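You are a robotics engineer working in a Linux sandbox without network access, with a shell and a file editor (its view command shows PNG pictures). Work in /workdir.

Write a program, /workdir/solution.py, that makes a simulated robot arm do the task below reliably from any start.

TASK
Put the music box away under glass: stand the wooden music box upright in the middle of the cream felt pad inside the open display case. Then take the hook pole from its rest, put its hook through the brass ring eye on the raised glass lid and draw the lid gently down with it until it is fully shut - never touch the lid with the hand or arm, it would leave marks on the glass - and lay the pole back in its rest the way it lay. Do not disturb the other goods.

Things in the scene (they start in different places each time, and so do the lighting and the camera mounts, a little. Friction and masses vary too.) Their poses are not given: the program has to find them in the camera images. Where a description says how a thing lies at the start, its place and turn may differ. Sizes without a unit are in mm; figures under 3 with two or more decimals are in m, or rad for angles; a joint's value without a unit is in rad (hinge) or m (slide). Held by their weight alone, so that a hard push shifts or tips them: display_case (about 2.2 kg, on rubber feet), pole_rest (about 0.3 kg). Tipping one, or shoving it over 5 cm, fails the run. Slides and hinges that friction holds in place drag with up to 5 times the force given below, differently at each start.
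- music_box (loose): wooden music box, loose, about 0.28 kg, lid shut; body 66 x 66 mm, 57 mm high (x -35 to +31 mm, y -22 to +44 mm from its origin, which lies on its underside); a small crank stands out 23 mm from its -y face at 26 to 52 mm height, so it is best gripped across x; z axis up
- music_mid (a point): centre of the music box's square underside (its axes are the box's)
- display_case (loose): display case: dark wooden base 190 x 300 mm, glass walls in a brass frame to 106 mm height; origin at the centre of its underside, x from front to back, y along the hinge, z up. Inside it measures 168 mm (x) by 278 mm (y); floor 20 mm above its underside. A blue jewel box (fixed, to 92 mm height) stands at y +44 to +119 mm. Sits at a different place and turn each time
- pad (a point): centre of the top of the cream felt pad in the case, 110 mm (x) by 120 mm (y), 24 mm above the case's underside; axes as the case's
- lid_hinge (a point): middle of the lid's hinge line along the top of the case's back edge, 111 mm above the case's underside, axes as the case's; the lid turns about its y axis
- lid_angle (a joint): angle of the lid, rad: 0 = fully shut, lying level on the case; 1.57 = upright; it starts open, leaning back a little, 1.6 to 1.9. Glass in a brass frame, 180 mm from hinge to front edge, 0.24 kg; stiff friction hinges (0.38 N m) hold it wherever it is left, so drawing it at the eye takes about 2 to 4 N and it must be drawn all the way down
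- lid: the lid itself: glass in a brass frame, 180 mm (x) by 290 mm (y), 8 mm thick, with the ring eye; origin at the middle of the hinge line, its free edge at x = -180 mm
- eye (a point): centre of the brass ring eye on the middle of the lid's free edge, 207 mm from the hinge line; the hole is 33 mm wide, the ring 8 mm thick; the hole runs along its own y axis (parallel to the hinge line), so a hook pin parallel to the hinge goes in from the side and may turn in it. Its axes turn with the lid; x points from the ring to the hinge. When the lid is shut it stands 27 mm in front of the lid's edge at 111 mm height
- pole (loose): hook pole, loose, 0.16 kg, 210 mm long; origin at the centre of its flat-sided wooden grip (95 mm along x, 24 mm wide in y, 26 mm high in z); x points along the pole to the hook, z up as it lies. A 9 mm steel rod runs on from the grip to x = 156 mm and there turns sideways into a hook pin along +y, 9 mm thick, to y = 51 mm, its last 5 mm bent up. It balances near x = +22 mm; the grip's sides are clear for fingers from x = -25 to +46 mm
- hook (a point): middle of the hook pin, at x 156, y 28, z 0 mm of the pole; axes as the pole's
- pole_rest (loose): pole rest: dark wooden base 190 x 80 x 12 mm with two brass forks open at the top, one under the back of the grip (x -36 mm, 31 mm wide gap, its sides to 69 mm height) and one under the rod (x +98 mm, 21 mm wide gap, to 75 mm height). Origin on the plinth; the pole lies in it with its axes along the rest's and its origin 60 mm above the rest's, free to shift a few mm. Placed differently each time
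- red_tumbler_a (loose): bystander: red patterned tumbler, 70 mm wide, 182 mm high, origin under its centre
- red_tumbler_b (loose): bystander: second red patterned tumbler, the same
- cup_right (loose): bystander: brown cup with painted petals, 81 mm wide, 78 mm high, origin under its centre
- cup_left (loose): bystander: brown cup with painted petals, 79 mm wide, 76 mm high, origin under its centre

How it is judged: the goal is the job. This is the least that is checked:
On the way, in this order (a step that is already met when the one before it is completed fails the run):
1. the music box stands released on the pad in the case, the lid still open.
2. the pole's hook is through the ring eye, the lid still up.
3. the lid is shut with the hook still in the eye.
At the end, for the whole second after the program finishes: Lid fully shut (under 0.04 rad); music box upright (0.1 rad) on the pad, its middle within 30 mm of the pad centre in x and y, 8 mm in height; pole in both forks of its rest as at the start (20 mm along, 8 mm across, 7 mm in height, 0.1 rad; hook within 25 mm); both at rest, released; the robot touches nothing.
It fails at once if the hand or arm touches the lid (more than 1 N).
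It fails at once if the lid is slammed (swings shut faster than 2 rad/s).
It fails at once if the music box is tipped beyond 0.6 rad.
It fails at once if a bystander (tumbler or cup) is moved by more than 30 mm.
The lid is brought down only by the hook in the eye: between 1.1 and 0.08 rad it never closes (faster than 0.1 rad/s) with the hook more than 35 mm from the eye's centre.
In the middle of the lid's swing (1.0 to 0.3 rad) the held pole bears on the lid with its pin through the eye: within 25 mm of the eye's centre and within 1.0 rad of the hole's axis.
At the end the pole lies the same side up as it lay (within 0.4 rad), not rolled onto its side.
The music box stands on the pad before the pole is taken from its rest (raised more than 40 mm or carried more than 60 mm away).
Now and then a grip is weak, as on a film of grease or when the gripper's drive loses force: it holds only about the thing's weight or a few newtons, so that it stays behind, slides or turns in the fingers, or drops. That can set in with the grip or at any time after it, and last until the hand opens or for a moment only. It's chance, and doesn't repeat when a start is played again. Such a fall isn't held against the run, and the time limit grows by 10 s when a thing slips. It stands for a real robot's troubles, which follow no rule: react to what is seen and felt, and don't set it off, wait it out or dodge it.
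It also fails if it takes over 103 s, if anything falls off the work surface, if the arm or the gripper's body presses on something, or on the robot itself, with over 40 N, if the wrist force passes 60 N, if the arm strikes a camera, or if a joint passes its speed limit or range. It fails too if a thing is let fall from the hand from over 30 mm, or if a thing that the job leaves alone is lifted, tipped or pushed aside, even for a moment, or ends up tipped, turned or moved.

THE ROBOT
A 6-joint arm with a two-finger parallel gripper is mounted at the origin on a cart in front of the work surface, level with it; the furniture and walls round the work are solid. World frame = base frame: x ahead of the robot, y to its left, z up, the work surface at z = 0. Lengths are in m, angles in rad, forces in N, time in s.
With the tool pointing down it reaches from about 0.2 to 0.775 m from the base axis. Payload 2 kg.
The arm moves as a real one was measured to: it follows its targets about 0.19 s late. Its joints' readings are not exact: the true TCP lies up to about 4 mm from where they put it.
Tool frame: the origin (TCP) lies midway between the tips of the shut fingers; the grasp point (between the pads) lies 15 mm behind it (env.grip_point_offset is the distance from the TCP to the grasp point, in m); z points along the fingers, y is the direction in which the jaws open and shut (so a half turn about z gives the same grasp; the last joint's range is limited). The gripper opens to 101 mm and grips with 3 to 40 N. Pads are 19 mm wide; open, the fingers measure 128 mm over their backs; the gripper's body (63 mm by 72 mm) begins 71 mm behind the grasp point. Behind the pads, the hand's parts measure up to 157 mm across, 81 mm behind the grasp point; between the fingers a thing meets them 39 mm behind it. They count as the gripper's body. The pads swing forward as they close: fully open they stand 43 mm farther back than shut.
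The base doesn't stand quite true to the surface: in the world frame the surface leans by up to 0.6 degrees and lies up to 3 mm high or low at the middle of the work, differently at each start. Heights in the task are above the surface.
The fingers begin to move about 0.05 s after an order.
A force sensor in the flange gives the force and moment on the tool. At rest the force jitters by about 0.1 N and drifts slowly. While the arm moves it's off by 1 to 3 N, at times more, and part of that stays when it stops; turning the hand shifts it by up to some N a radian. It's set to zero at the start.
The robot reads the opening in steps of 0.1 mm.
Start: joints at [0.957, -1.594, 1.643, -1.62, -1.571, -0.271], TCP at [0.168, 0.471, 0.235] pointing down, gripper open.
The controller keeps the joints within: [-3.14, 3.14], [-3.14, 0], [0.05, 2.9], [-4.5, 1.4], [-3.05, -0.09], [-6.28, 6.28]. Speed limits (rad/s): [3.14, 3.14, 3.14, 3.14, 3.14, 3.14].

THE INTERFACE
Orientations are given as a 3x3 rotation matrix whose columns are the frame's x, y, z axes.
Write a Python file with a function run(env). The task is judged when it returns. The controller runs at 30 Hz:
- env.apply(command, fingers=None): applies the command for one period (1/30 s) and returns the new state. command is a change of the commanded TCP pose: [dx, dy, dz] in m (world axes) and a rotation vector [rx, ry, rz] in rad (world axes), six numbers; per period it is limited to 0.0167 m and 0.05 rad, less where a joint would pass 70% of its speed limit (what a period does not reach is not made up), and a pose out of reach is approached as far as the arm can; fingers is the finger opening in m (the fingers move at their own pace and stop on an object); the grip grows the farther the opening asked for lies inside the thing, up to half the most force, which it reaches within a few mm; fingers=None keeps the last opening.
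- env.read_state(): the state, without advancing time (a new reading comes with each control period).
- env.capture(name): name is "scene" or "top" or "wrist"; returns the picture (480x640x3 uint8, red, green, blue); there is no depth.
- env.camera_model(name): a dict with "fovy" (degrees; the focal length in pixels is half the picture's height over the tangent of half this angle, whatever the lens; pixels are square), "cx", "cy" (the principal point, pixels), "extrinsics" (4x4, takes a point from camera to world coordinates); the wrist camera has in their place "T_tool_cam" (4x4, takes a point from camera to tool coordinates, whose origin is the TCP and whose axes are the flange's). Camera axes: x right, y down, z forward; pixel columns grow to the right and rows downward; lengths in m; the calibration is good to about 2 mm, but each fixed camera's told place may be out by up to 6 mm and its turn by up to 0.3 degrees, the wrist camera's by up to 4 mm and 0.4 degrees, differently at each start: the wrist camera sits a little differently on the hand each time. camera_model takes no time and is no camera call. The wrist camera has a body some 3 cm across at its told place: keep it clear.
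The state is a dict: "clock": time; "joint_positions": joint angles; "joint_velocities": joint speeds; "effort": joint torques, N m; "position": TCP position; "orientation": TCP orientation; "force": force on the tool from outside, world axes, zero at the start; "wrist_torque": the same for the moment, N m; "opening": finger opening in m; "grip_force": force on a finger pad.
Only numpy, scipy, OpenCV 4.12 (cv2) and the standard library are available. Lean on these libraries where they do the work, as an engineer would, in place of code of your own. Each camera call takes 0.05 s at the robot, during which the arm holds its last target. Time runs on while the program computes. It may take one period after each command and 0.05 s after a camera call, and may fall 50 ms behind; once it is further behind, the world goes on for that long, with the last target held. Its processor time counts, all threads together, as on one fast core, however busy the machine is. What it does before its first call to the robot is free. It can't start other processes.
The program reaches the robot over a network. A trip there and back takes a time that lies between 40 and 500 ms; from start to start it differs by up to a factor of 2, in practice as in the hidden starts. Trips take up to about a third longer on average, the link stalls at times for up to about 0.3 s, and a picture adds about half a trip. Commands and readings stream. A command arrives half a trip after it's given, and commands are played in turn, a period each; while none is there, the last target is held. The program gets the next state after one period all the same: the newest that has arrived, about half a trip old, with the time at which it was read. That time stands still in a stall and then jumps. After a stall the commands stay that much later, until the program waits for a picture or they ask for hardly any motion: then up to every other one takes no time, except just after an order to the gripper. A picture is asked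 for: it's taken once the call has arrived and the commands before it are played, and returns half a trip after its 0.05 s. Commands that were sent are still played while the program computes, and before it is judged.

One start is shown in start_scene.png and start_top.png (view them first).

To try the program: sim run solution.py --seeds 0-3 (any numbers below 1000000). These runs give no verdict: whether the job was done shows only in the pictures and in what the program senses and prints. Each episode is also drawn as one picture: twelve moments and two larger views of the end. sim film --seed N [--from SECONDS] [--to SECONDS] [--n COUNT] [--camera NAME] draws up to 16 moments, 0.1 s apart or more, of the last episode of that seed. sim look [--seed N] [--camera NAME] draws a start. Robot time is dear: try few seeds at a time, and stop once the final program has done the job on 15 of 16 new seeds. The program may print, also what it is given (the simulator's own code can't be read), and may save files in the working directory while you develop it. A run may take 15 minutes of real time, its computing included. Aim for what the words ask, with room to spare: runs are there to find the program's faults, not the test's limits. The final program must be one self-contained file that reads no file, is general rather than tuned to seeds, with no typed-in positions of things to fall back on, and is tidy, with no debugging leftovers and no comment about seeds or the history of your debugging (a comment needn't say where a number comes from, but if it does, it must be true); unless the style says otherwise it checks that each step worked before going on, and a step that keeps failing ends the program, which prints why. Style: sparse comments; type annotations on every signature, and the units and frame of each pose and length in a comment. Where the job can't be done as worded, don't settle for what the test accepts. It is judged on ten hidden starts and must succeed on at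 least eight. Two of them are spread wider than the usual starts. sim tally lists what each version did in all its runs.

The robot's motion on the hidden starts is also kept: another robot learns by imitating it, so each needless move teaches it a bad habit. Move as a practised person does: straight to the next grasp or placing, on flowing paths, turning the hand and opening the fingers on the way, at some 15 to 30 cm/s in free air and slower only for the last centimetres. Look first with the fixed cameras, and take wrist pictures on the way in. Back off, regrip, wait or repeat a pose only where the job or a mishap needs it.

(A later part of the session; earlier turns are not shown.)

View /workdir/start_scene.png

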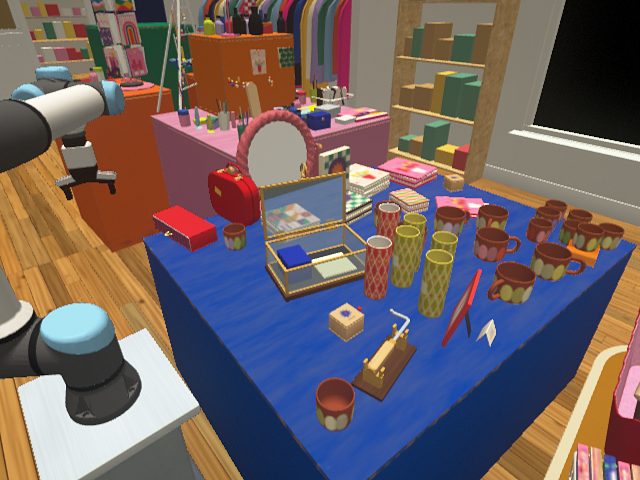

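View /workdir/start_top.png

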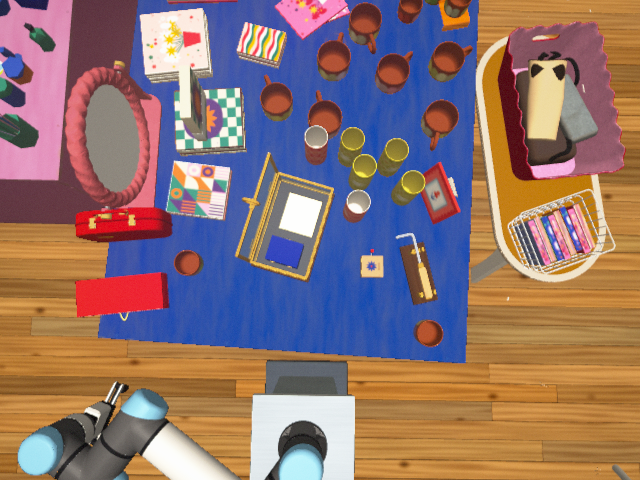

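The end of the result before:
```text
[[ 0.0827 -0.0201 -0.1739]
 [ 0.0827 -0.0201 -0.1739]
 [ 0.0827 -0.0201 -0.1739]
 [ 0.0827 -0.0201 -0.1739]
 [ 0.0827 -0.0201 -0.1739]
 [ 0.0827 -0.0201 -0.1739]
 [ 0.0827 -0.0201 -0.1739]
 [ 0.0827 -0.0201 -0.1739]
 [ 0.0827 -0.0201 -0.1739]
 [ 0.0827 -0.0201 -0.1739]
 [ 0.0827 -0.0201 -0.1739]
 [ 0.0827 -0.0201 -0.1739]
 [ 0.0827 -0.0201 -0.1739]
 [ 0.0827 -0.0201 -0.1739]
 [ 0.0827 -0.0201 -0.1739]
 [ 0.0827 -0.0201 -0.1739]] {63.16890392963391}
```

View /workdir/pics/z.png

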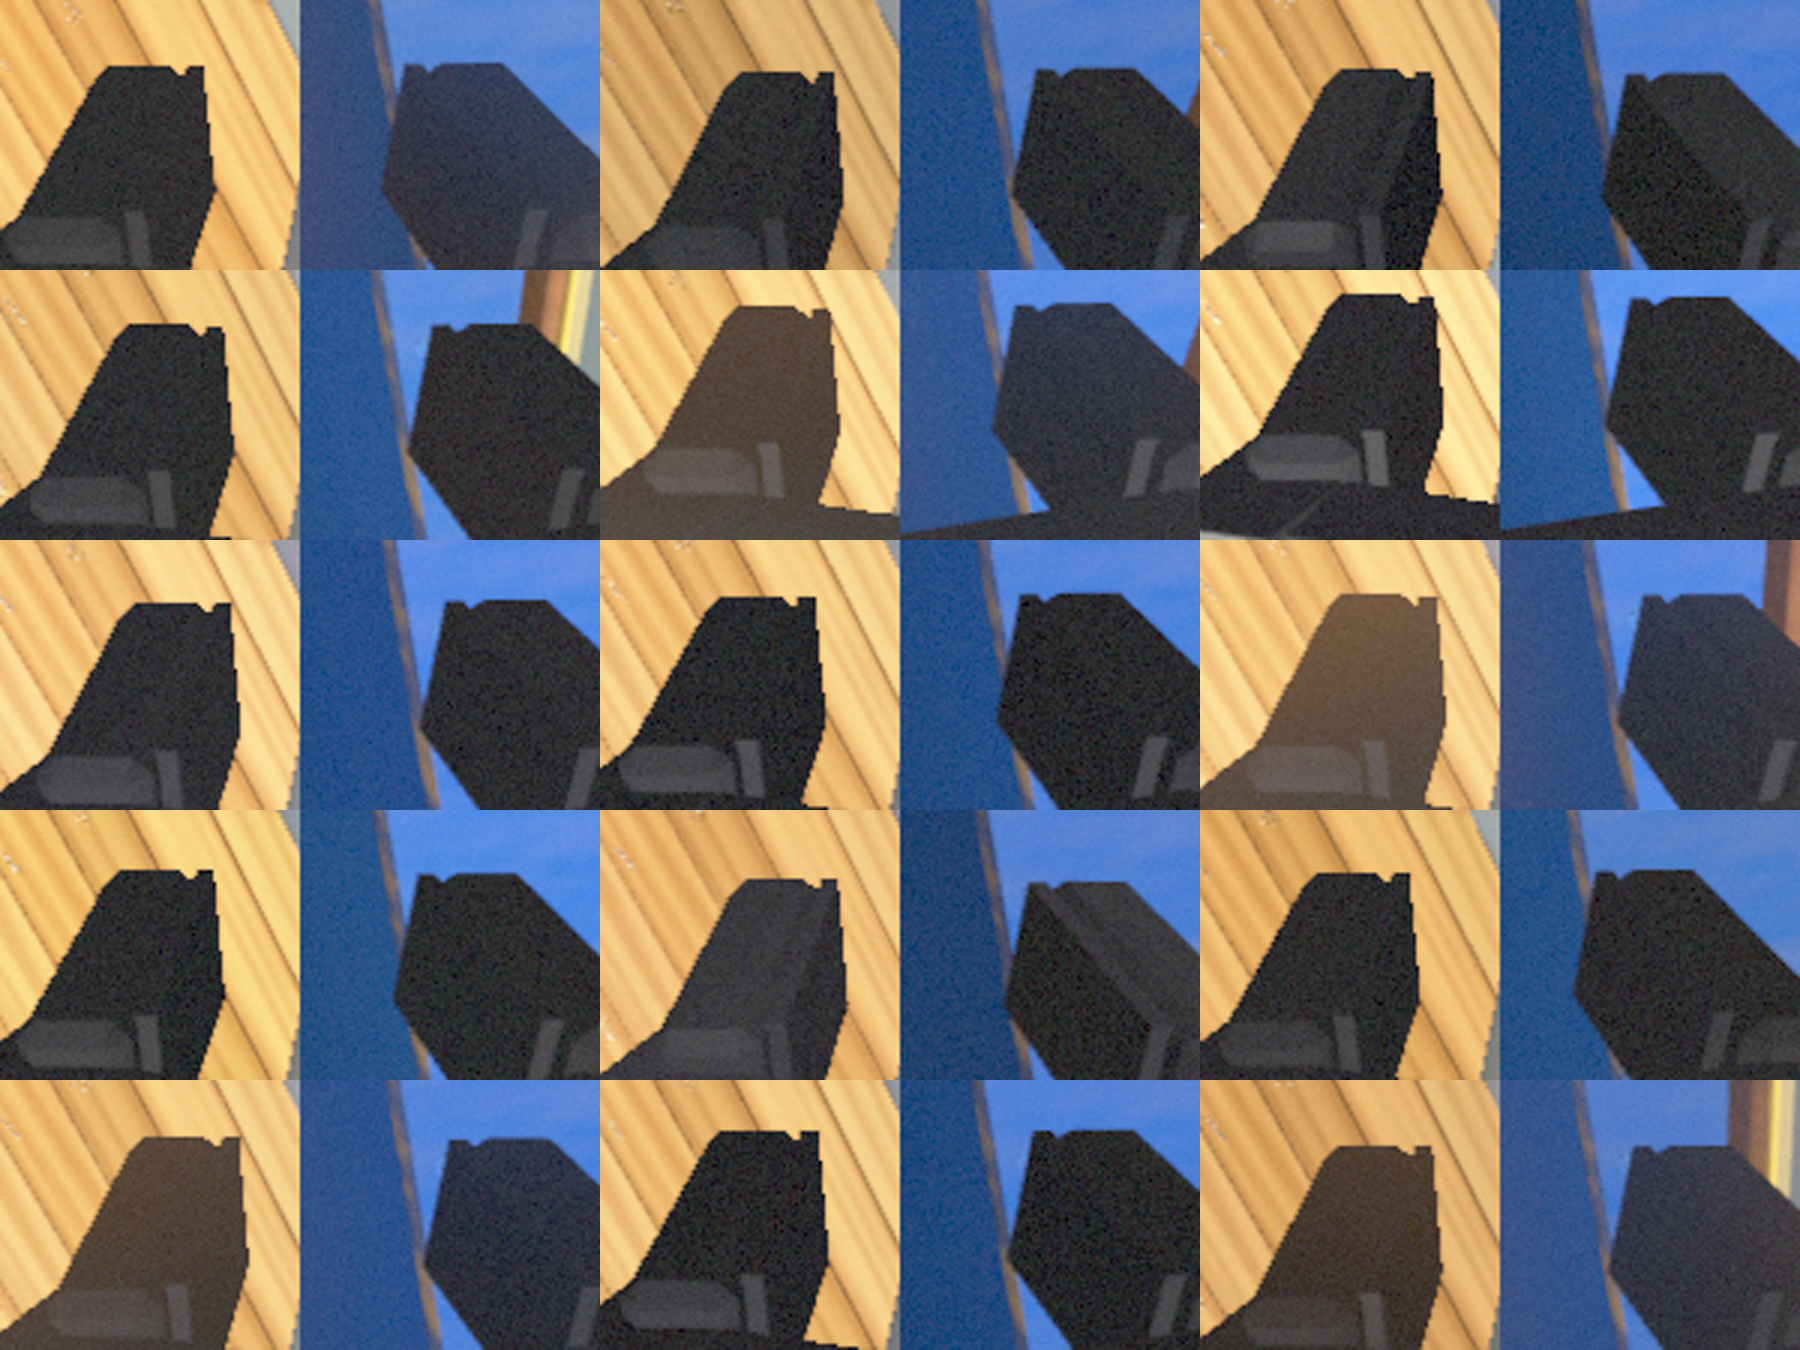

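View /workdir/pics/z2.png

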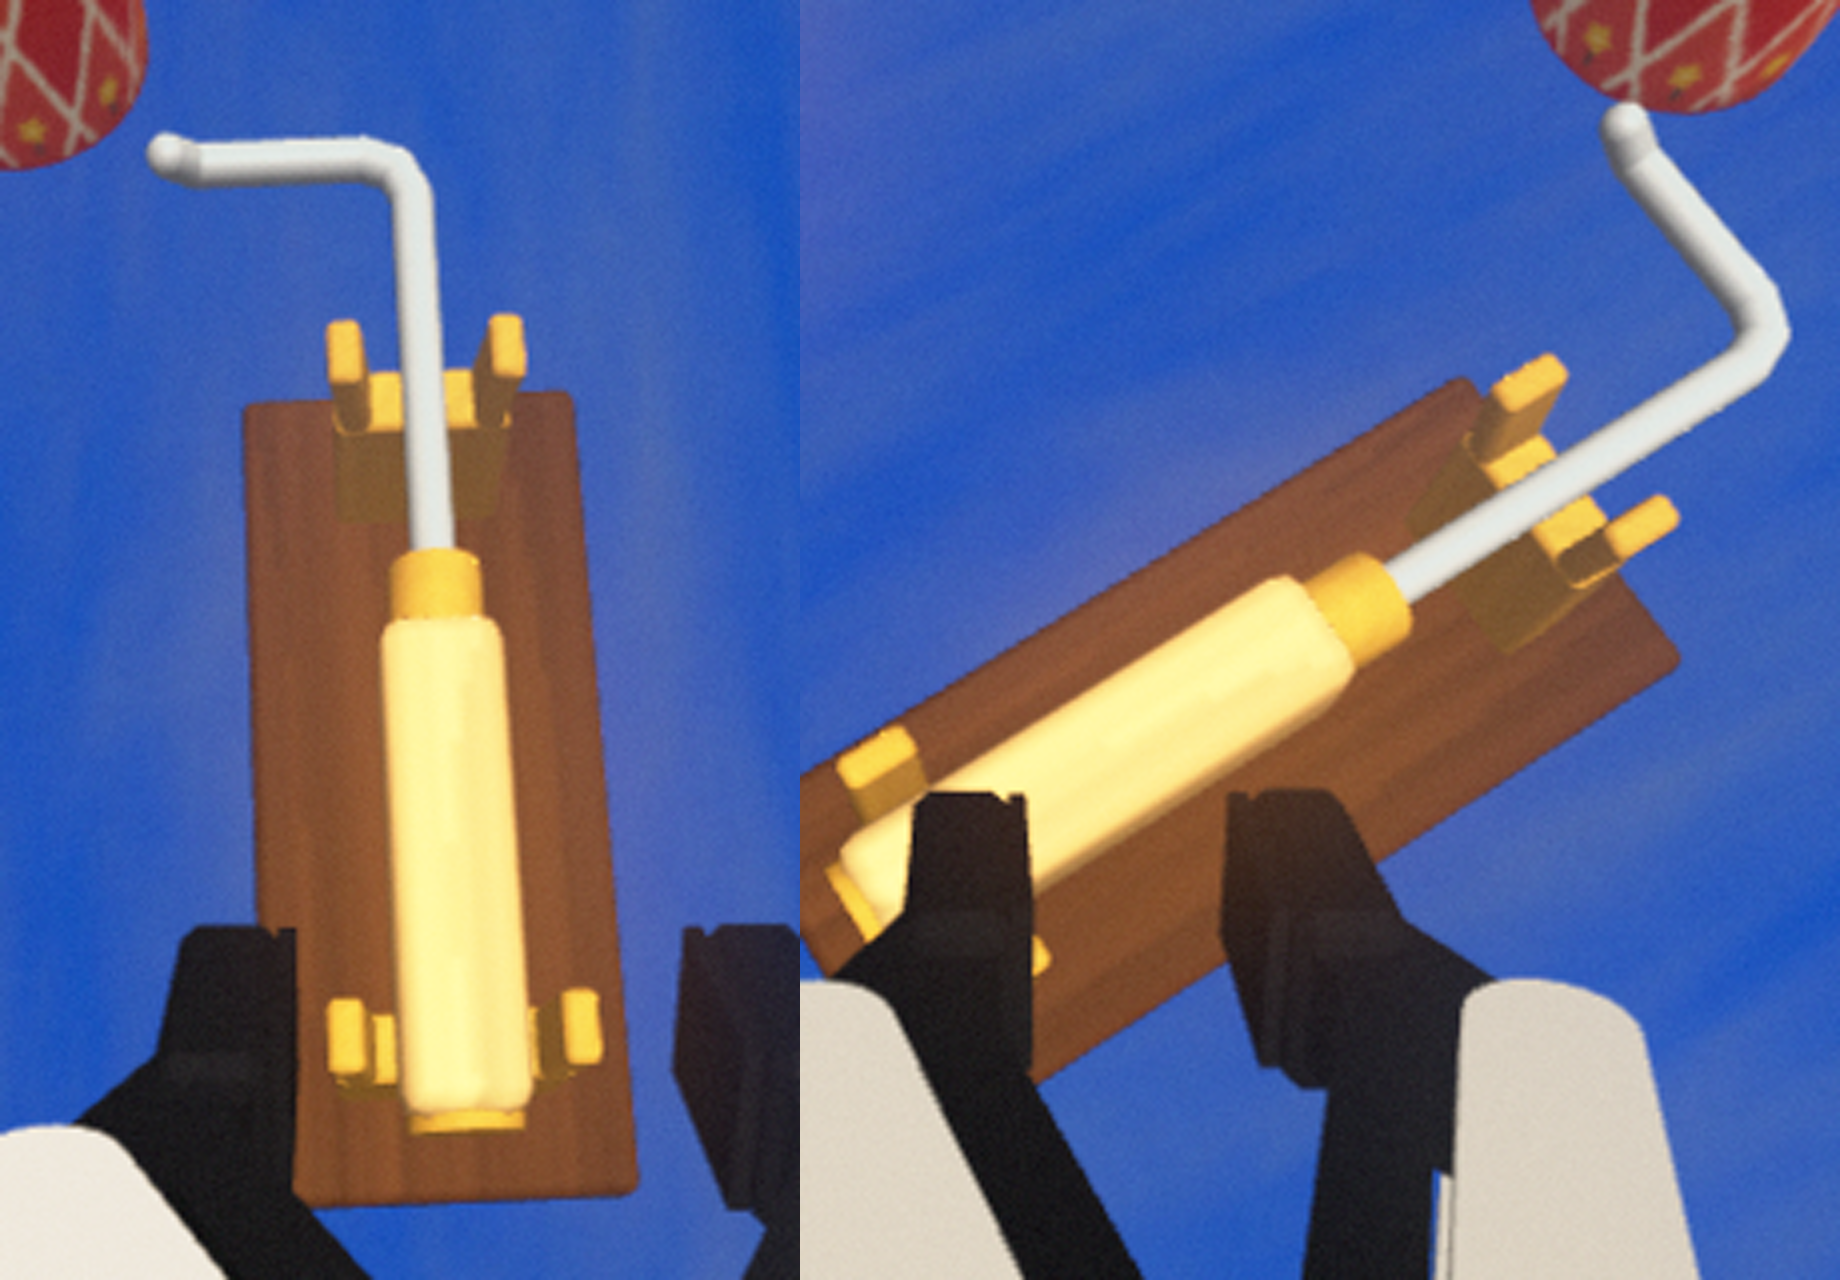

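```bash
cd /workdir; cat > dev/vis.py <<'E'
from __future__ import annotations

import itertools
from dataclasses import dataclass
from typing import Any, Callable, NamedTuple, Sequence

import cv2
import numpy as np
from scipy import ndimage
from scipy.interpolate import CubicSpline
from scipy.optimize import least_squares
from scipy.spatial.transform import Rotation, Slerp

cv2.setNumThreads(1)
Array = np.ndarray
Vec = Sequence[float] | Array

# Case frame (m).
HINGE = np.array([0.090, 0.0, 0.111])
PAD = np.array([-0.010, -0.055, 0.024])
EYE_RADIUS = 0.207
# Box frame (m): origin moved to the middle of the underside.
BOX_HALF, BOX_HEIGHT = 0.033, 0.057
POLE_HEIGHT = 0.060


class Failure(Exception):
    """A step could not be done; the message says why."""


def pose(xyz: Vec = (0, 0, 0), yaw: float = 0.0, pitch: float = 0.0) -> Array:
    """Shift by xyz (m), turn about z by yaw, then about the new y by pitch (rad)."""
    cy, sy, cp, sp = np.cos(yaw), np.sin(yaw), np.cos(pitch), np.sin(pitch)
    return np.array([[cy * cp, -sy, cy * sp, xyz[0]], [sy * cp, cy, sy * sp, xyz[1]],
                     [-sp, 0, cp, xyz[2]], [0, 0, 0, 1.0]])


def nudge(change: Vec) -> Array:
    """Pose from a shift (m) and a rotation vector (rad)."""
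    out = pose(change[:3])
    out[:3, :3] = cv2.Rodrigues(np.asarray(change[3:6], float))[0]
    return out


def carry(frame: Array, points: Vec) -> Array:
    return np.asarray(points) @ frame[:3, :3].T + frame[:3, 3]


def yaw_of(frame: Array) -> float:
    return float(np.arctan2(-frame[0, 1], frame[1, 1]))


def wrap(angle: float) -> float:
    return (angle + np.pi) % (2 * np.pi) - np.pi


def lid_pose(case: Array, angle: float) -> Array:
    return case @ pose(HINGE, pitch=angle)


# ---------------------------------------------------------------- vision

class View:
    """A picture with its camera's pose (m; world frame unless said otherwise)."""

    def __init__(self, image: Array, model: dict[str, Any], camera: Array) -> None:
        self.image, self.camera = image, camera
        self.focal = image.shape[0] / 2 / np.tan(np.radians(model["fovy"]) / 2)
        self.centre = np.array([model["cx"], model["cy"]])
        r, g, b = cv2.split(image.astype(np.float32))
        light = np.minimum(r, g)
        self.maps = {"light": light, "yellow": light - b, "warm": r - b, "red": r - np.maximum(g, b),
                     "grey": np.minimum(light, b), "dark": -np.maximum(np.maximum(r, g), b)}
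        self.rows = image.shape[0]

    def project(self, points: Array) -> Array:
        local = (points - self.camera[:3, 3]) @ self.camera[:3, :3]
        return self.centre + self.focal * local[..., :2] / np.maximum(local[..., 2:], 1e-3)

    def on_level(self, pixels: Array, height: float) -> Array:
        """Where the pixels' rays meet the level plane at this height (m)."""
        flat = (np.asarray(pixels, float) - self.centre) / self.focal
        rays = np.concatenate([flat, np.ones_like(flat[..., :1])], -1) @ self.camera[:3, :3].T
        return self.camera[:3, 3] + rays * (height - self.camera[2, 3]) / rays[..., 2:]

    def sample(self, channel: str, pixels: Array) -> Array:
        grid = pixels.astype(np.float32)
        return cv2.remap(self.maps[channel], grid[..., 0], grid[..., 1], cv2.INTER_LINEAR,
                         borderMode=cv2.BORDER_REPLICATE)


class Line(NamedTuple):
    """A bar of some width, or with width 0 an edge that is higher in its channel towards `inside` (m, part frame)."""
    start: Vec
    end: Vec
    channel: str
    width: float = 0.0
    inside: Vec = (0, 0, 0)


class Block(NamedTuple):
    """A cuboid (m, part frame), seen by its outline."""
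    low: Vec
    high: Vec
    channel: str

    def corners(self) -> Array:
        return np.array(list(itertools.product(*zip(self.low, self.high))))

    def outline(self, eye: Array) -> list[Line]:
        corners, lines = self.corners(), []
        facing = np.array([eye < self.low, eye > self.high])
        for a, b in itertools.combinations(range(8), 2):
            shared = [(a >> (2 - k) & 1, k) for k in range(3) if not (a ^ b) >> (2 - k) & 1]
            if len(shared) == 2 and facing[shared[0]] != facing[shared[1]]:
                lines.append(Line(corners[a], corners[b], self.channel, 0.0, corners.mean(0)))
        return lines


Shape = list[Line | Block]


def bars(points: Sequence[Vec], channel: str, width: float) -> Shape:
    return [Line(a, b, channel, width) for a, b in zip(points, points[1:])]


CASE_SHAPE = bars([(0.087, 0.142, 0.103), (-0.087, 0.142, 0.103), (-0.087, -0.142, 0.103),
                   (0.087, -0.142, 0.103)], "yellow", 0.007)
CASE_SHAPE += [Block(PAD - (0.055, 0.060, 0.001), PAD + (0.055, 0.060, 0.0), "light")]
LID_SHAPE = bars([(-0.02, 0.141, 0), (-0.176, 0.141, 0), (-0.176, -0.141, 0), (-0.02, -0.141, 0)], "yellow", 0.009)
BOX_SHAPE: Shape = [Block((-BOX_HALF, -BOX_HALF, 0), (BOX_HALF, BOX_HALF, BOX_HEIGHT), "warm")]
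REST_SHAPE: Shape = [Block((-0.065, -0.040, 0), (0.125, 0.040, 0.012), "warm")]
POLE_SHAPE: Shape = [Line((0.066, 0, 0), (0.148, 0, 0), "grey", 0.009),
                     Line((0.156, 0.008, 0), (0.156, 0.046, 0), "grey", 0.009),
                     Line((-0.025, 0, 0), (0.044, 0, 0), "light", 0.026)]
FINGER_SHAPE: Shape = [line for s in (-1, 1) for line in (
    Line((0.0083, s * 0.055, -0.043), (0.0083, s * 0.062, -0.043), "dark", 0.0, (0, s * 0.058, -0.06)),
    Line((0.007, s * 0.0504, -0.043), (-0.007, s * 0.0504, -0.043), "dark", 0.0, (0, s * 0.058, -0.06)))]


class Matches(NamedTuple):
    points: Array
    normals: Array
    pixels: Array
    tried: int


def match(view: View, frame: Array, shape: Shape, reach: float) -> Matches:
    """Look for each line of a shape up to `reach` (m) to either side of where the frame puts it."""
    eye = carry(np.linalg.inv(frame), view.camera[:3, 3])
    lines = [line for item in shape for line in (item.outline(eye) if isinstance(item, Block) else [item])]
    found, tried = [(np.zeros((0, 3)), np.zeros((0, 2)), np.zeros((0, 2)))], 0
    for line in lines:
        start, end, inside = view.project(carry(frame, [line.start, line.end, line.inside]))
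        length = np.linalg.norm(end - start)
        if length < 4:
            continue
        points = np.linspace(line.start, line.end, int(np.clip(length / 5, 3, 16)) + 2)[1:-1]
        world = carry(frame, points)
        pixels = view.project(world)
        seen = np.all((pixels > 5) & (pixels < (view.image.shape[1] - 5, view.rows - 5)), axis=1)
        if not seen.any():
            continue
        points, pixels = points[seen], pixels[seen]
        along = (end - start) / length
        normal = np.array([-along[1], along[0]])
        normal *= 1 if normal @ (inside - start) >= 0 else -1
        scale = view.focal / np.mean((world[seen] - view.camera[:3, 3]) @ view.camera[:3, 2])
        span, half = int(2 * max(reach * scale, 2.0)), int(round(line.width * scale))
        pad = half + 6
        offsets = np.arange(-span - pad, span + pad + 1) / 2
        grid = pixels[:, None] + offsets[:, None] * normal
        profile = sum(view.sample(line.channel, grid + k * along) for k in (-1, 0, 1)) / 3
        slope = ndimage.gaussian_filter1d(profile, 1.4, axis=1, order=1) * 5
        rise, fall = slope[:, pad - half:-pad - half], -slope[:, pad + half:len(offsets) - pad + half]
        score = np.sqrt(np.maximum(rise, 0) * np.maximum(fall, 0)) if line.width else rise
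        best = np.argmax(score * (1 - 0.3 * np.linspace(-1, 1, score.shape[1]) ** 2), axis=1)
        rows, inner = np.arange(len(best)), np.clip(best, 1, 2 * span - 1)
        left, mid, right = (score[rows, inner + k] for k in (-1, 0, 1))
        shift = (inner - span + np.clip((left - right) / (2 * np.minimum(left - 2 * mid + right, -1e-6)), -1, 1)) / 2
        good = (mid > 14) & (best == inner)
        found.append((points[good], np.tile(normal, (good.sum(), 1)), (pixels + shift[:, None] * normal)[good]))
        tried += len(points)
    return Matches(*(np.concatenate(column) for column in zip(*found)), tried)


def fit(view: View, shapes: list[Shape], place: Callable[[Array], list[Array]], spread: Vec,
        reaches: Vec) -> tuple[Array, list[float]]:
    """Fit the parameters of `place` (0 = as expected, give or take `spread`), which gives each shape's frame.

    Also returns the share of each shape that the picture confirms.
    """
    spread = np.asarray(spread, float)
    units = np.zeros(len(spread))

    def misses(guess: Array) -> list[Array]:
        return [np.sum((view.project(carry(frame, m.points)) - m.pixels) * m.normals, axis=1)
                for frame, m in zip(place(guess * spread), matches)]

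    for reach in reaches:
        matches = [match(view, frame, shape, reach) for frame, shape in zip(place(units * spread), shapes)]
        units = least_squares(lambda u: np.concatenate(misses(u) + [u]), units, loss="soft_l1", f_scale=0.7,
                              max_nfev=8, xtol=1e-3, ftol=1e-3).x
    return units * spread, [np.sum(np.abs(e) < 1.5) / max(m.tried, 4) for e, m in zip(misses(units), matches)]


def blobs(mask: Array, smallest: float, largest: float) -> list[Array]:
    """Outlines (pixels) of the mask's patches with an area in this range (pixels)."""
    contours, _ = cv2.findContours(mask.astype(np.uint8), cv2.RETR_LIST, cv2.CHAIN_APPROX_NONE)
    return [c[:, 0] for c in contours if smallest < -cv2.contourArea(c, oriented=True) < largest]


def rectangles(view: View, mask: Array, height: float, size: Vec, slack: float) -> list[Array]:
    """World poses (z = 0, x along size[0]) of the patches that are about size (m) large at this height."""
    area = size[0] * size[1] * (view.focal / (view.camera[2, 3] - height)) ** 2
    found = []
    for outline in blobs(mask, 0.35 * area, 2.5 * area):
        centre, sides, turn = cv2.minAreaRect(view.on_level(outline, height)[:, :2].astype(np.float32))
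        for quarter in range(4):
            if np.all(np.abs(np.roll(sides, quarter) / np.asarray(size) - 1) < slack):
                found.append(pose((*centre, 0), np.radians(turn + 90 * quarter)))
    return found


def presence(view: View, channel: str, frame: Array, points: Vec) -> float:
    return float(view.sample(channel, view.project(carry(frame, points))[None]).mean())


def fit_planar(view: View, shape: Shape, guess: Array, reaches: Vec, lift: float = 1e-5) -> tuple[Array, float]:
    """Refine the world pose of a standing thing; `lift` is how far its height may be out (m)."""
    change, (share,) = fit(view, [shape], lambda p: [guess @ pose(p[:3], p[3])], (0.02, 0.02, lift, 0.2), reaches)
    return guess @ pose(change[:3], change[3]), share


def fit_case(view: View, case: Array, angle: float, reaches: Vec, lift: float = 1e-5,
             shape: Shape = CASE_SHAPE) -> tuple[Array, float, list[float]]:
    def place(p: Array) -> list[Array]:
        moved = case @ pose(p[:3], p[3])
        return [moved, lid_pose(moved, angle + p[4])]

    change, shares = fit(view, [shape, LID_SHAPE], place, (0.02, 0.02, lift, 0.1, 0.1), reaches)
    return place(change)[0], angle + change[4], shares


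def find_lid(view: View, case: Array, angles: Array) -> float:
    """The angle (rad) at which the most brass lies under the lid's frame."""
    points = np.concatenate([np.linspace(line.start, line.end, 20) for line in LID_SHAPE])
    pixels = np.array([view.project(carry(lid_pose(case, a), points)) for a in angles])
    return float(angles[np.argmax(np.clip(view.sample("yellow", pixels), 0, 70).mean(1))])


def find_case(view: View) -> tuple[Array, float]:
    rim = np.concatenate([np.linspace(line.start, line.end, 20) for line in CASE_SHAPE[:3]])
    pads = rectangles(view, view.maps["grey"] > 150, PAD[2], (0.115, 0.115), 0.25)
    guesses = [pad @ pose((-PAD[0], -PAD[1], 0)) for pad in pads]
    guesses.sort(key=lambda g: -presence(view, "yellow", g, rim))
    for guess in guesses[:3]:
        case, share = fit_planar(view, CASE_SHAPE, guess, (0.012, 0.006))
        if share > 0.75:
            case, angle, shares = fit_case(view, case, find_lid(view, case, np.arange(1.4, 2.1, 0.015)), (0.006, 0.005))
            if shares[1] > 0.5:
                return case, angle
    raise Failure("the open display case is not to be seen")


def find_box(view: View, level: float = 0.0) -> Array | None:
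    """World pose of the box standing at this level (m); the crank's red knob tells its sides apart."""
    top = level + BOX_HEIGHT
    wood = (view.maps["yellow"] > 25) & (view.maps["light"] > 130)
    knob = list(itertools.product((-0.004, 0, 0.004), (-0.054, -0.05), (0.046,)))
    guesses = [pose((0, 0, level)) @ g for g in rectangles(view, wood, top, (0.068, 0.068), 0.3)]
    guesses = [g for g in guesses if presence(view, "yellow", g, [(0.0, 0.008, BOX_HEIGHT), (0.0, -0.008, BOX_HEIGHT)]) < 40]
    guesses.sort(key=lambda g: -presence(view, "red", g, knob))
    for guess in guesses[:3]:
        box, share = fit_planar(view, BOX_SHAPE, guess, (0.008, 0.005))
        if share > 0.6:
            return box
    return None


def find_rest(view: View) -> Array:
    rod = np.linspace((0.13, 0, POLE_HEIGHT), (0.155, 0, POLE_HEIGHT), 6)
    bases = rectangles(view, view.maps["warm"] > 0, 0.012, (0.19, 0.08), 0.25)
    guesses = [base @ pose((-0.03, 0, 0)) for base in bases]
    results = []
    for guess in guesses:
        rest, share = fit_planar(view, REST_SHAPE, guess, (0.01, 0.005))
        _, pole_share = fit_planar(view, POLE_SHAPE, rest @ pose((0, 0, POLE_HEIGHT)), (0.008, 0.005))
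        results.append((min(share, pole_share), rest))
    share, rest = max(results, key=lambda r: r[0], default=(0, None))
    if share < 0.6:
        raise Failure("the pole in its rest is not to be seen")
    return rest


def calibrate_wrist(image: Array, model: dict[str, Any]) -> Array:
    """The wrist camera's pose in the tool frame, corrected by where it sees the fully open fingertips."""
    view = View(image, model, model["T_tool_cam"])
    tips = pose((0, 0, -0.043))
    change, (share,) = fit(view, [FINGER_SHAPE], lambda p: [tips @ nudge(p) @ np.linalg.inv(tips)],
                           (0.003, 0.003, 0.003, 0.002, 0.002, 0.005), (0.006, 0.003, 0.001))
    print('calib', share, change.round(4))
    if share < 0.7:
        return model["T_tool_cam"]
    return tips @ np.linalg.inv(nudge(change)) @ np.linalg.inv(tips) @ model["T_tool_cam"]
E
cat > dev/draw.py <<'E'
import numpy as np,cv2
def draw(S,view,items,k=1):
    im=cv2.resize(view.image,None,fx=k,fy=k,interpolation=cv2.INTER_CUBIC)
    for frame,shape in items:
        if frame is None: continue
        eye=S.carry(np.linalg.inv(frame),view.camera[:3,3])
        for it in shape:
            for l in (it.outline(eye) if isinstance(it,S.Block) else [it]):
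                a,b=((view.project(S.carry(frame,[l.start,l.end]))+.5)*k-.5).clip(-3000,6000)*16
                cv2.line(im,tuple(a.astype(int)),tuple(b.astype(int)),(255,0,255),1,cv2.LINE_AA,4)
    return im
def sheet(I,n,path):
    I=list(I)
    while len(I)%n: I.append(I[0]*0)
    cv2.imwrite(path,np.vstack([np.hstack(I[i:i+n]) for i in range(0,len(I),n)])[...,::-1])
E
cat > dev/geo.py <<'E'
import pickle,glob,sys,numpy as np
import vis as S
from vis import *
from draw import *
np.set_printoptions(suppress=True,precision=4,linewidth=200)
V,log=pickle.load(open(sorted(glob.glob('/workdir/data/s_*.pkl'))[-1],'rb'))
cam=calibrate_wrist(V[2]['im'],V[2]['m'])
def view(v):
    if v['n']!='wrist': return View(v['im'],v['m'],v['m']['extrinsics'])
    T=pose(v['s']['position']);T[:3,:3]=v['s']['orientation'];w=View(v['im'],v['m'],T@cam);w.rows=300;return w
W=[view(v) for v in V]
top=W[0]
box=find_box(top);rest=find_rest(top);print(box,rest)
try: case,ang=find_case(top)
except Failure as e: print(e);case,ang=pose((.545,.15,0),1.45),1.75
pl=lambda T:np.r_[T[:3,3],yaw_of(T)]
print(pl(case),ang)
I=[]
for w in [top]+W[3:13]:
    it=[]
    c0=case
    def place(p):
        m=c0@pose(p[:3],p[3]);return [m,m@pose((p[5],p[6],0)),m@pose((p[7],0,0))@lid_pose(np.eye(4),ang+p[4])]
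    p,sh=fit(w,[CASE_SHAPE[:3],CASE_SHAPE[3:],LID_SHAPE],place,(.02,.02,.01,.1,.1,.02,.02,.01),(.015,.01,.005,.003))
    print('case',pl(place(p)[0]),p[4:],np.round(sh,2)); it+=list(zip(place(p),[CASE_SHAPE[:3],CASE_SHAPE[3:],LID_SHAPE]))
    b,sh=fit_planar(w,BOX_SHAPE,box,(.015,.008,.003));print(' box',pl(b),sh)
    r,sh=fit_planar(w,REST_SHAPE,rest,(.015,.008,.003));print(' rest',pl(r),sh)
    q,sh=fit_planar(w,POLE_SHAPE,rest@pose((0,0,.06)),(.015,.008,.003));print(' pole',pl(q),sh)
    I.append(draw(S,w,it+[(b,BOX_SHAPE),(r,REST_SHAPE),(q,POLE_SHAPE)]))
sheet(I,3,'/workdir/pics/z.png')
E
python3 dev/geo.py
```

View /workdir/pics/z.png

```text
calib 1.0 [-0.0001 -0.0027 -0.002   0.0002  0.     -0.0017]
Traceback (most recent call last):
  File "/workdir/dev/geo.py", line 13, in <module>
    box=find_box(top);rest=find_rest(top);print(box,rest)
                           ~~~~~~~~~^^^^^
  File "/workdir/dev/vis.py", line 292, in find_rest
    raise Failure("the pole in its rest is not to be seen")
vis.Failure: the pole in its rest is not to be seen
```

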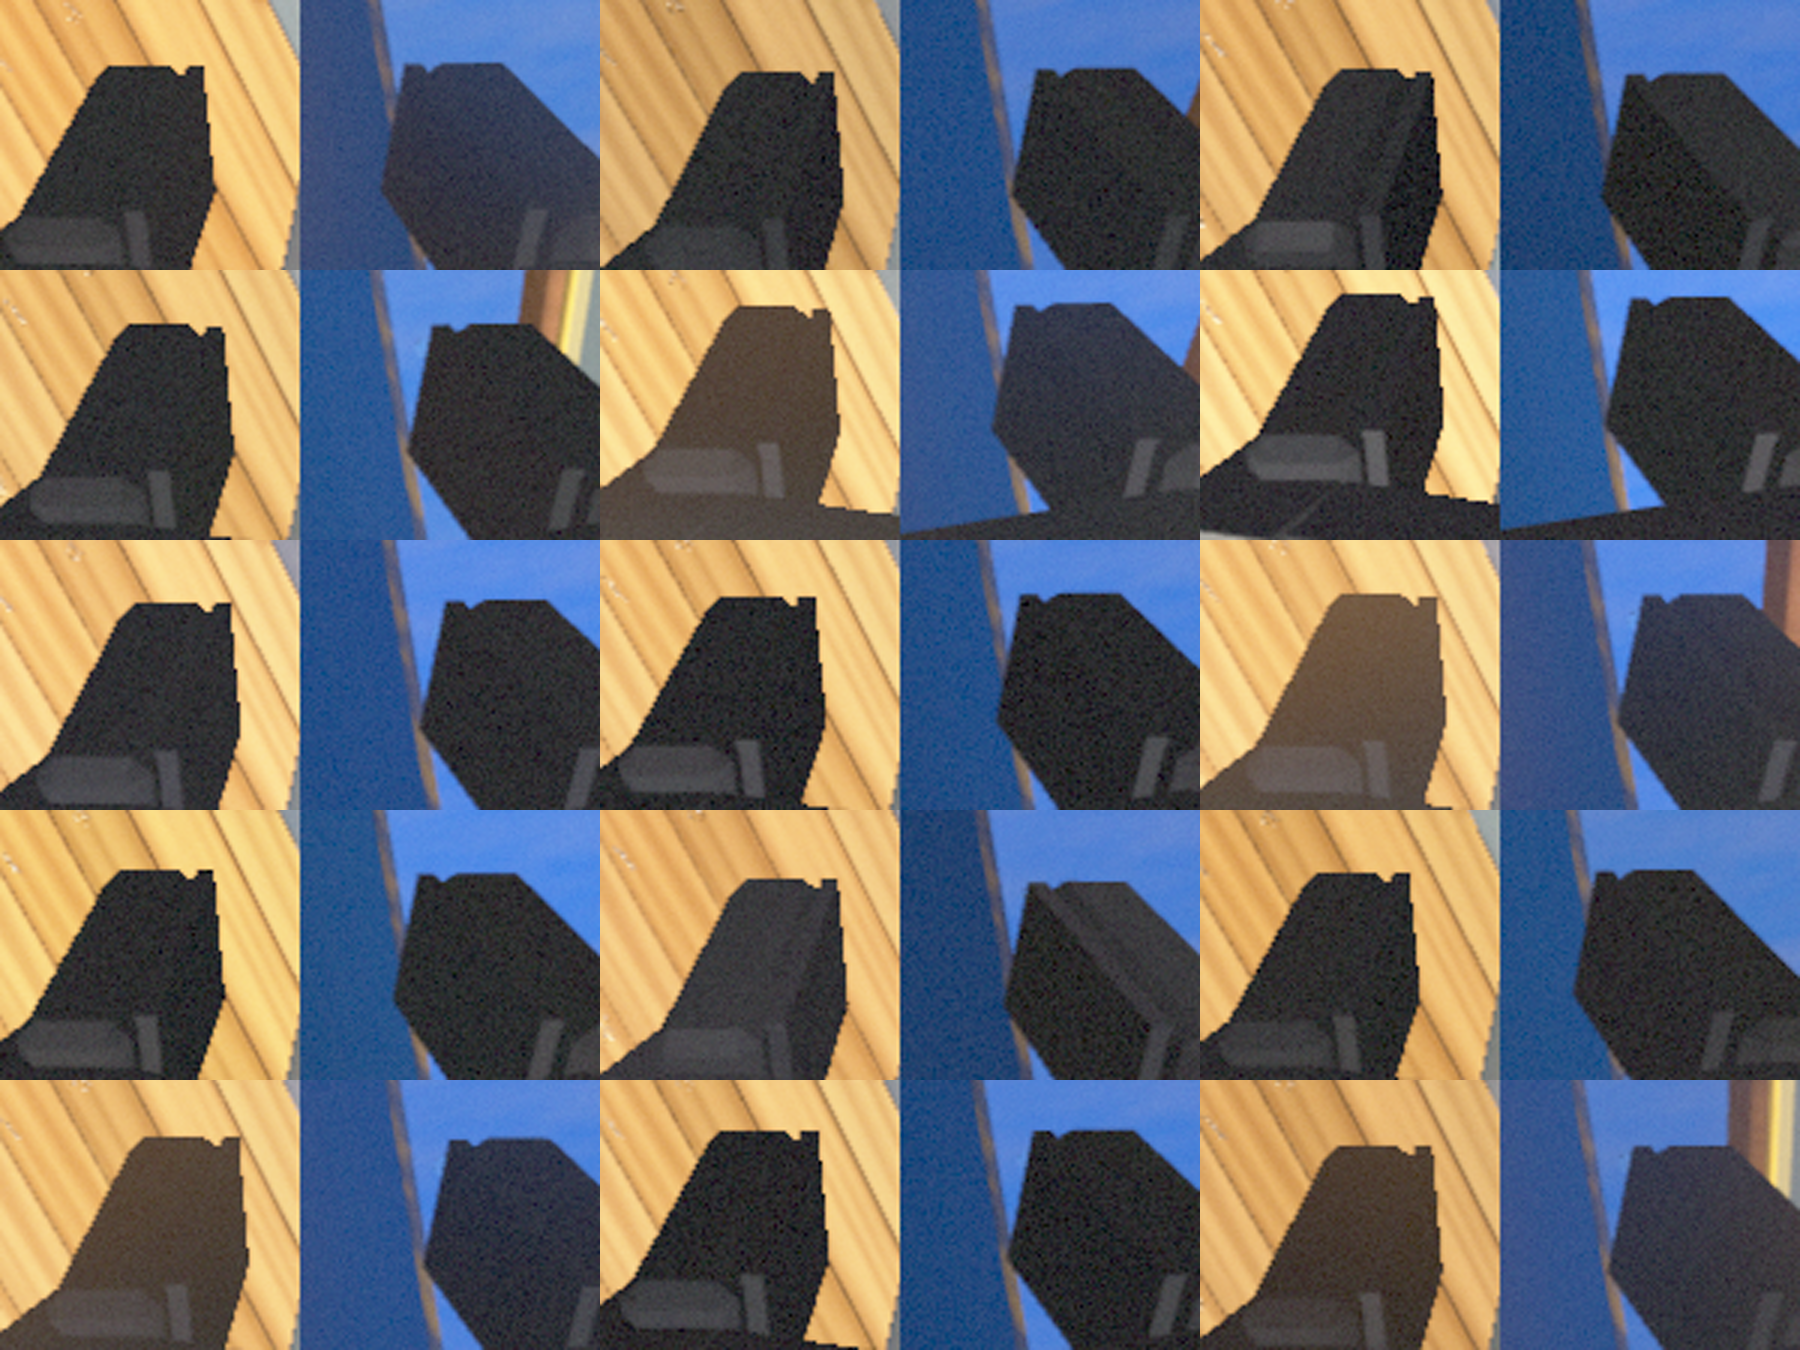

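```bash
cd /workdir; python3 - <<'E'
s=open('dev/vis.py').read()
a=s.index("def blobs(");b=s.index("def fit_planar")
s=s[:a]+'''def search(view: View, probes: Probes, level: float = 0.0) -> list[Array]:
    """World poses at this level (m), best first, at which the probes fall on their colours.

    The first probe is one point over the thing's anchor, which is the origin of the poses' grid.
    """
    (colour, (anchor,)), *others = probes
    spots = np.stack(np.meshgrid(np.arange(*WORK_X, 0.005), np.arange(*WORK_Y, 0.005), level + anchor[2]), -1)[:, :, 0]
    spots = spots[view.coloured(colour, spots)][:, :2].astype(np.float32).view(np.complex64)[:, 0]
    turns = np.exp(1j * np.radians(np.arange(0, 360, 5))).astype(np.complex64)
    spots, turns = np.repeat(spots, len(turns)), np.tile(turns, len(spots))
    spots, scores = spots - turns * complex(*anchor[:2]), np.zeros(len(spots))
    for colour, points in others:
        points = np.asarray(points, np.float32)
        flat = spots[:, None] + turns[:, None] * (points[:, 0] + 1j * points[:, 1])
        world = np.stack([flat.real, flat.imag, np.broadcast_to(points[:, 2] + level, flat.shape)], -1)
        scores += view.coloured(colour, world).mean(1)
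        keep = np.argsort(-scores)[:max(len(scores) // 6, 3000)]
        spots, turns, scores = spots[keep], turns[keep], scores[keep]
    found = []
    while len(found) < 3 and len(scores) and scores[0] > 0.55 * len(others):
        found.append(pose((spots[0].real, spots[0].imag, level), float(np.angle(turns[0]))))
        keep = (np.abs(spots - spots[0]) > 0.02) | (np.abs(turns - turns[0]) > 0.5)
        spots, turns, scores = spots[keep], turns[keep], scores[keep]
    return found


'''+s[b:]
a=s.index("def find_case(");b=s.index("def calibrate_wrist")
s=s[:a]+'''def find_case(view: View) -> tuple[Array, float]:
    for guess in search(view, CASE_PROBES):
        case, share = fit_planar(view, CASE_SHAPE, guess, (0.012, 0.006))
        if share > 0.7:
            case, angle, shares = fit_case(view, case, find_lid(view, case, np.arange(1.4, 2.1, 0.015)), (0.006, 0.005))
            if shares[1] > 0.5:
                return case, angle
    raise Failure("the open display case is not to be seen")


def find(view: View, probes: Probes, shape: Shape, level: float = 0.0) -> Array | None:
    for guess in search(view, probes, level):
        frame, share = fit_planar(view, shape, guess, (0.008, 0.005))
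        if share > 0.55:
            return frame
    return None


'''+s[b:]
s=s.replace('''        self.rows = image.shape[0]
''','''        self.rows = image.shape[0]
        maps = self.maps
        self.masks = {"cloth": (b > r + 25) & (b > g + 15), "gold": (maps["yellow"] > 25) & (light > 115),
                      "brown": (maps["warm"] > 10) & (light < 115), "white": maps["grey"] > 140,
                      "red": maps["red"] > 60, "dull": light < 150}
''')
s=s.replace('''    def sample(self''','''    def coloured(self, colour: str, points: Array) -> Array:
        u, v = np.moveaxis(np.rint(self.project(points)).astype(int), -1, 0)
        seen = (u >= 0) & (u < self.image.shape[1]) & (v >= 0) & (v < self.rows)
        return seen & self.masks[colour][v * seen, u * seen]

    def sample(self''')
s=s.replace('''

class Matches''','''
Probes = list[tuple[str, Vec]]


def grid(xs: Vec, ys: Vec, z: float) -> Array:
    return np.array(list(itertools.product(xs, ys, [z])))


CASE_PROBES: Probes = [
    ("white", [PAD]),
    ("gold", grid([-0.087], (-0.12, -0.06, 0, 0.06, 0.12), 0.103)),
    ("white", PAD + grid((-0.047, 0, 0.047), (-0.052, 0, 0.052), 0)),
    ("dull", PAD + grid((-0.04, 0, 0.04), (-0.068, 0.070), 0)),
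    ("gold", grid((-0.06, -0.02, 0.02, 0.06), (-0.142, 0.142), 0.103)),
    ("cloth", grid((-0.03, 0, 0.03), (0.06, 0.10), 0.092))]
BOX_PROBES: Probes = [
    ("gold", [(0, -0.026, BOX_HEIGHT)]),
    ("red", grid([0], [-0.051], 0.046)),
    ("gold", grid((-0.027, 0.027), (-0.027, -0.009, 0.009, 0.027), BOX_HEIGHT)),
    ("gold", grid((-0.012, 0.012), (-0.027, 0.027), BOX_HEIGHT)),
    ("cloth", grid((-0.042, 0.042), (-0.025, 0, 0.025), BOX_HEIGHT)),
    ("cloth", grid((-0.025, 0.025), (-0.042, 0.042), BOX_HEIGHT))]
REST_PROBES: Probes = [
    ("gold", [(0, 0, 0.07)]),
    ("white", grid((0.08, 0.115, 0.14), [0], POLE_HEIGHT)),
    ("gold", grid((-0.04, -0.02, 0.02, 0.04), [0], 0.07)),
    ("white", grid([0.156], (0.015, 0.028, 0.04), POLE_HEIGHT)),
    ("brown", grid((-0.055, -0.01, 0.03, 0.07), (-0.033, 0.033), 0.012)),
    ("cloth", grid((-0.05, 0.03, 0.11), (-0.052, 0.052), 0.012))]


class Matches''')
s=s.replace("POLE_HEIGHT = 0.060\n","POLE_HEIGHT = 0.060\nWORK_X, WORK_Y = (0.24, 0.86), (-0.52, 0.46)\n")
s=s.replace("grid = pixels.astype","at = pixels.astype").replace("grid[..., 0], grid[..., 1]","at[..., 0], at[..., 1]").replace("grid = pixels[:, None]","across = pixels[:, None]").replace("grid + k * along","across + k * along")
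open('dev/vis.py','w').write(s)
E
sed -i 's/box=find_box(top);rest=find_rest(top)/box=find(top,BOX_PROBES,BOX_SHAPE);rest=find(top,REST_PROBES,REST_SHAPE)/' dev/geo.py; rm pics/z.png; python3 dev/geo.py
```

View /workdir/pics/z.png

```text
calib 1.0 [-0.0001 -0.0027 -0.002   0.0002  0.     -0.0017]
None [[ 0.9997 -0.0258  0.      0.5037]
 [ 0.0258  0.9997  0.     -0.1908]
 [ 0.      0.      1.     -0.    ]
 [ 0.      0.      0.      1.    ]]
[ 0.5537  0.1694 -0.      1.4236] 1.689179931956317
case [ 0.5555  0.1701 -0.0093  1.4285] [ 0.0184 -0.0005  0.0061 -0.0018] [1. 1. 1.]
Traceback (most recent call last):
  File "/workdir/dev/geo.py", line 26, in <module>
    b,sh=fit_planar(w,BOX_SHAPE,box,(.015,.008,.003));print(' box',pl(b),sh)
         ~~~~~~~~~~^^^^^^^^^^^^^^^^^^^^^^^^^^^^^^^^^^
  File "/workdir/dev/vis.py", line 274, in fit_planar
    change, (share,) = fit(view, [shape], lambda p: [guess @ pose(p[:3], p[3])], (0.02, 0.02, lift, 0.2), reaches)
                       ~~~^^^^^^^^^^^^^^^^^^^^^^^^^^^^^^^^^^^^^^^^^^^^^^^^^^^^^^^^^^^^^^^^^^^^^^^^^^^^^^^^^^^^^^^^
  File "/workdir/dev/vis.py", line 240, in fit
    matches = [match(view, frame, shape, reach) for frame, shape in zip(place(units * spread), shapes)]
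                                                                        ~~~~~^^^^^^^^^^^^^^^^
  File "/workdir/dev/vis.py", line 274, in <lambda>
    change, (share,) = fit(view, [shape], lambda p: [guess @ pose(p[:3], p[3])], (0.02, 0.02, lift, 0.2), reaches)
                                                     ~~~~~~^~~~~~~~~~~~~~~~~~~
ValueError: matmul: Input operand 0 does not have enough dimensions (has 0, gufunc core with signature (n?,k),(k,m?)->(n?,m?) requires 1)
```

```text
The path /workdir/pics/z.png does not exist. Please provide a valid path.
```

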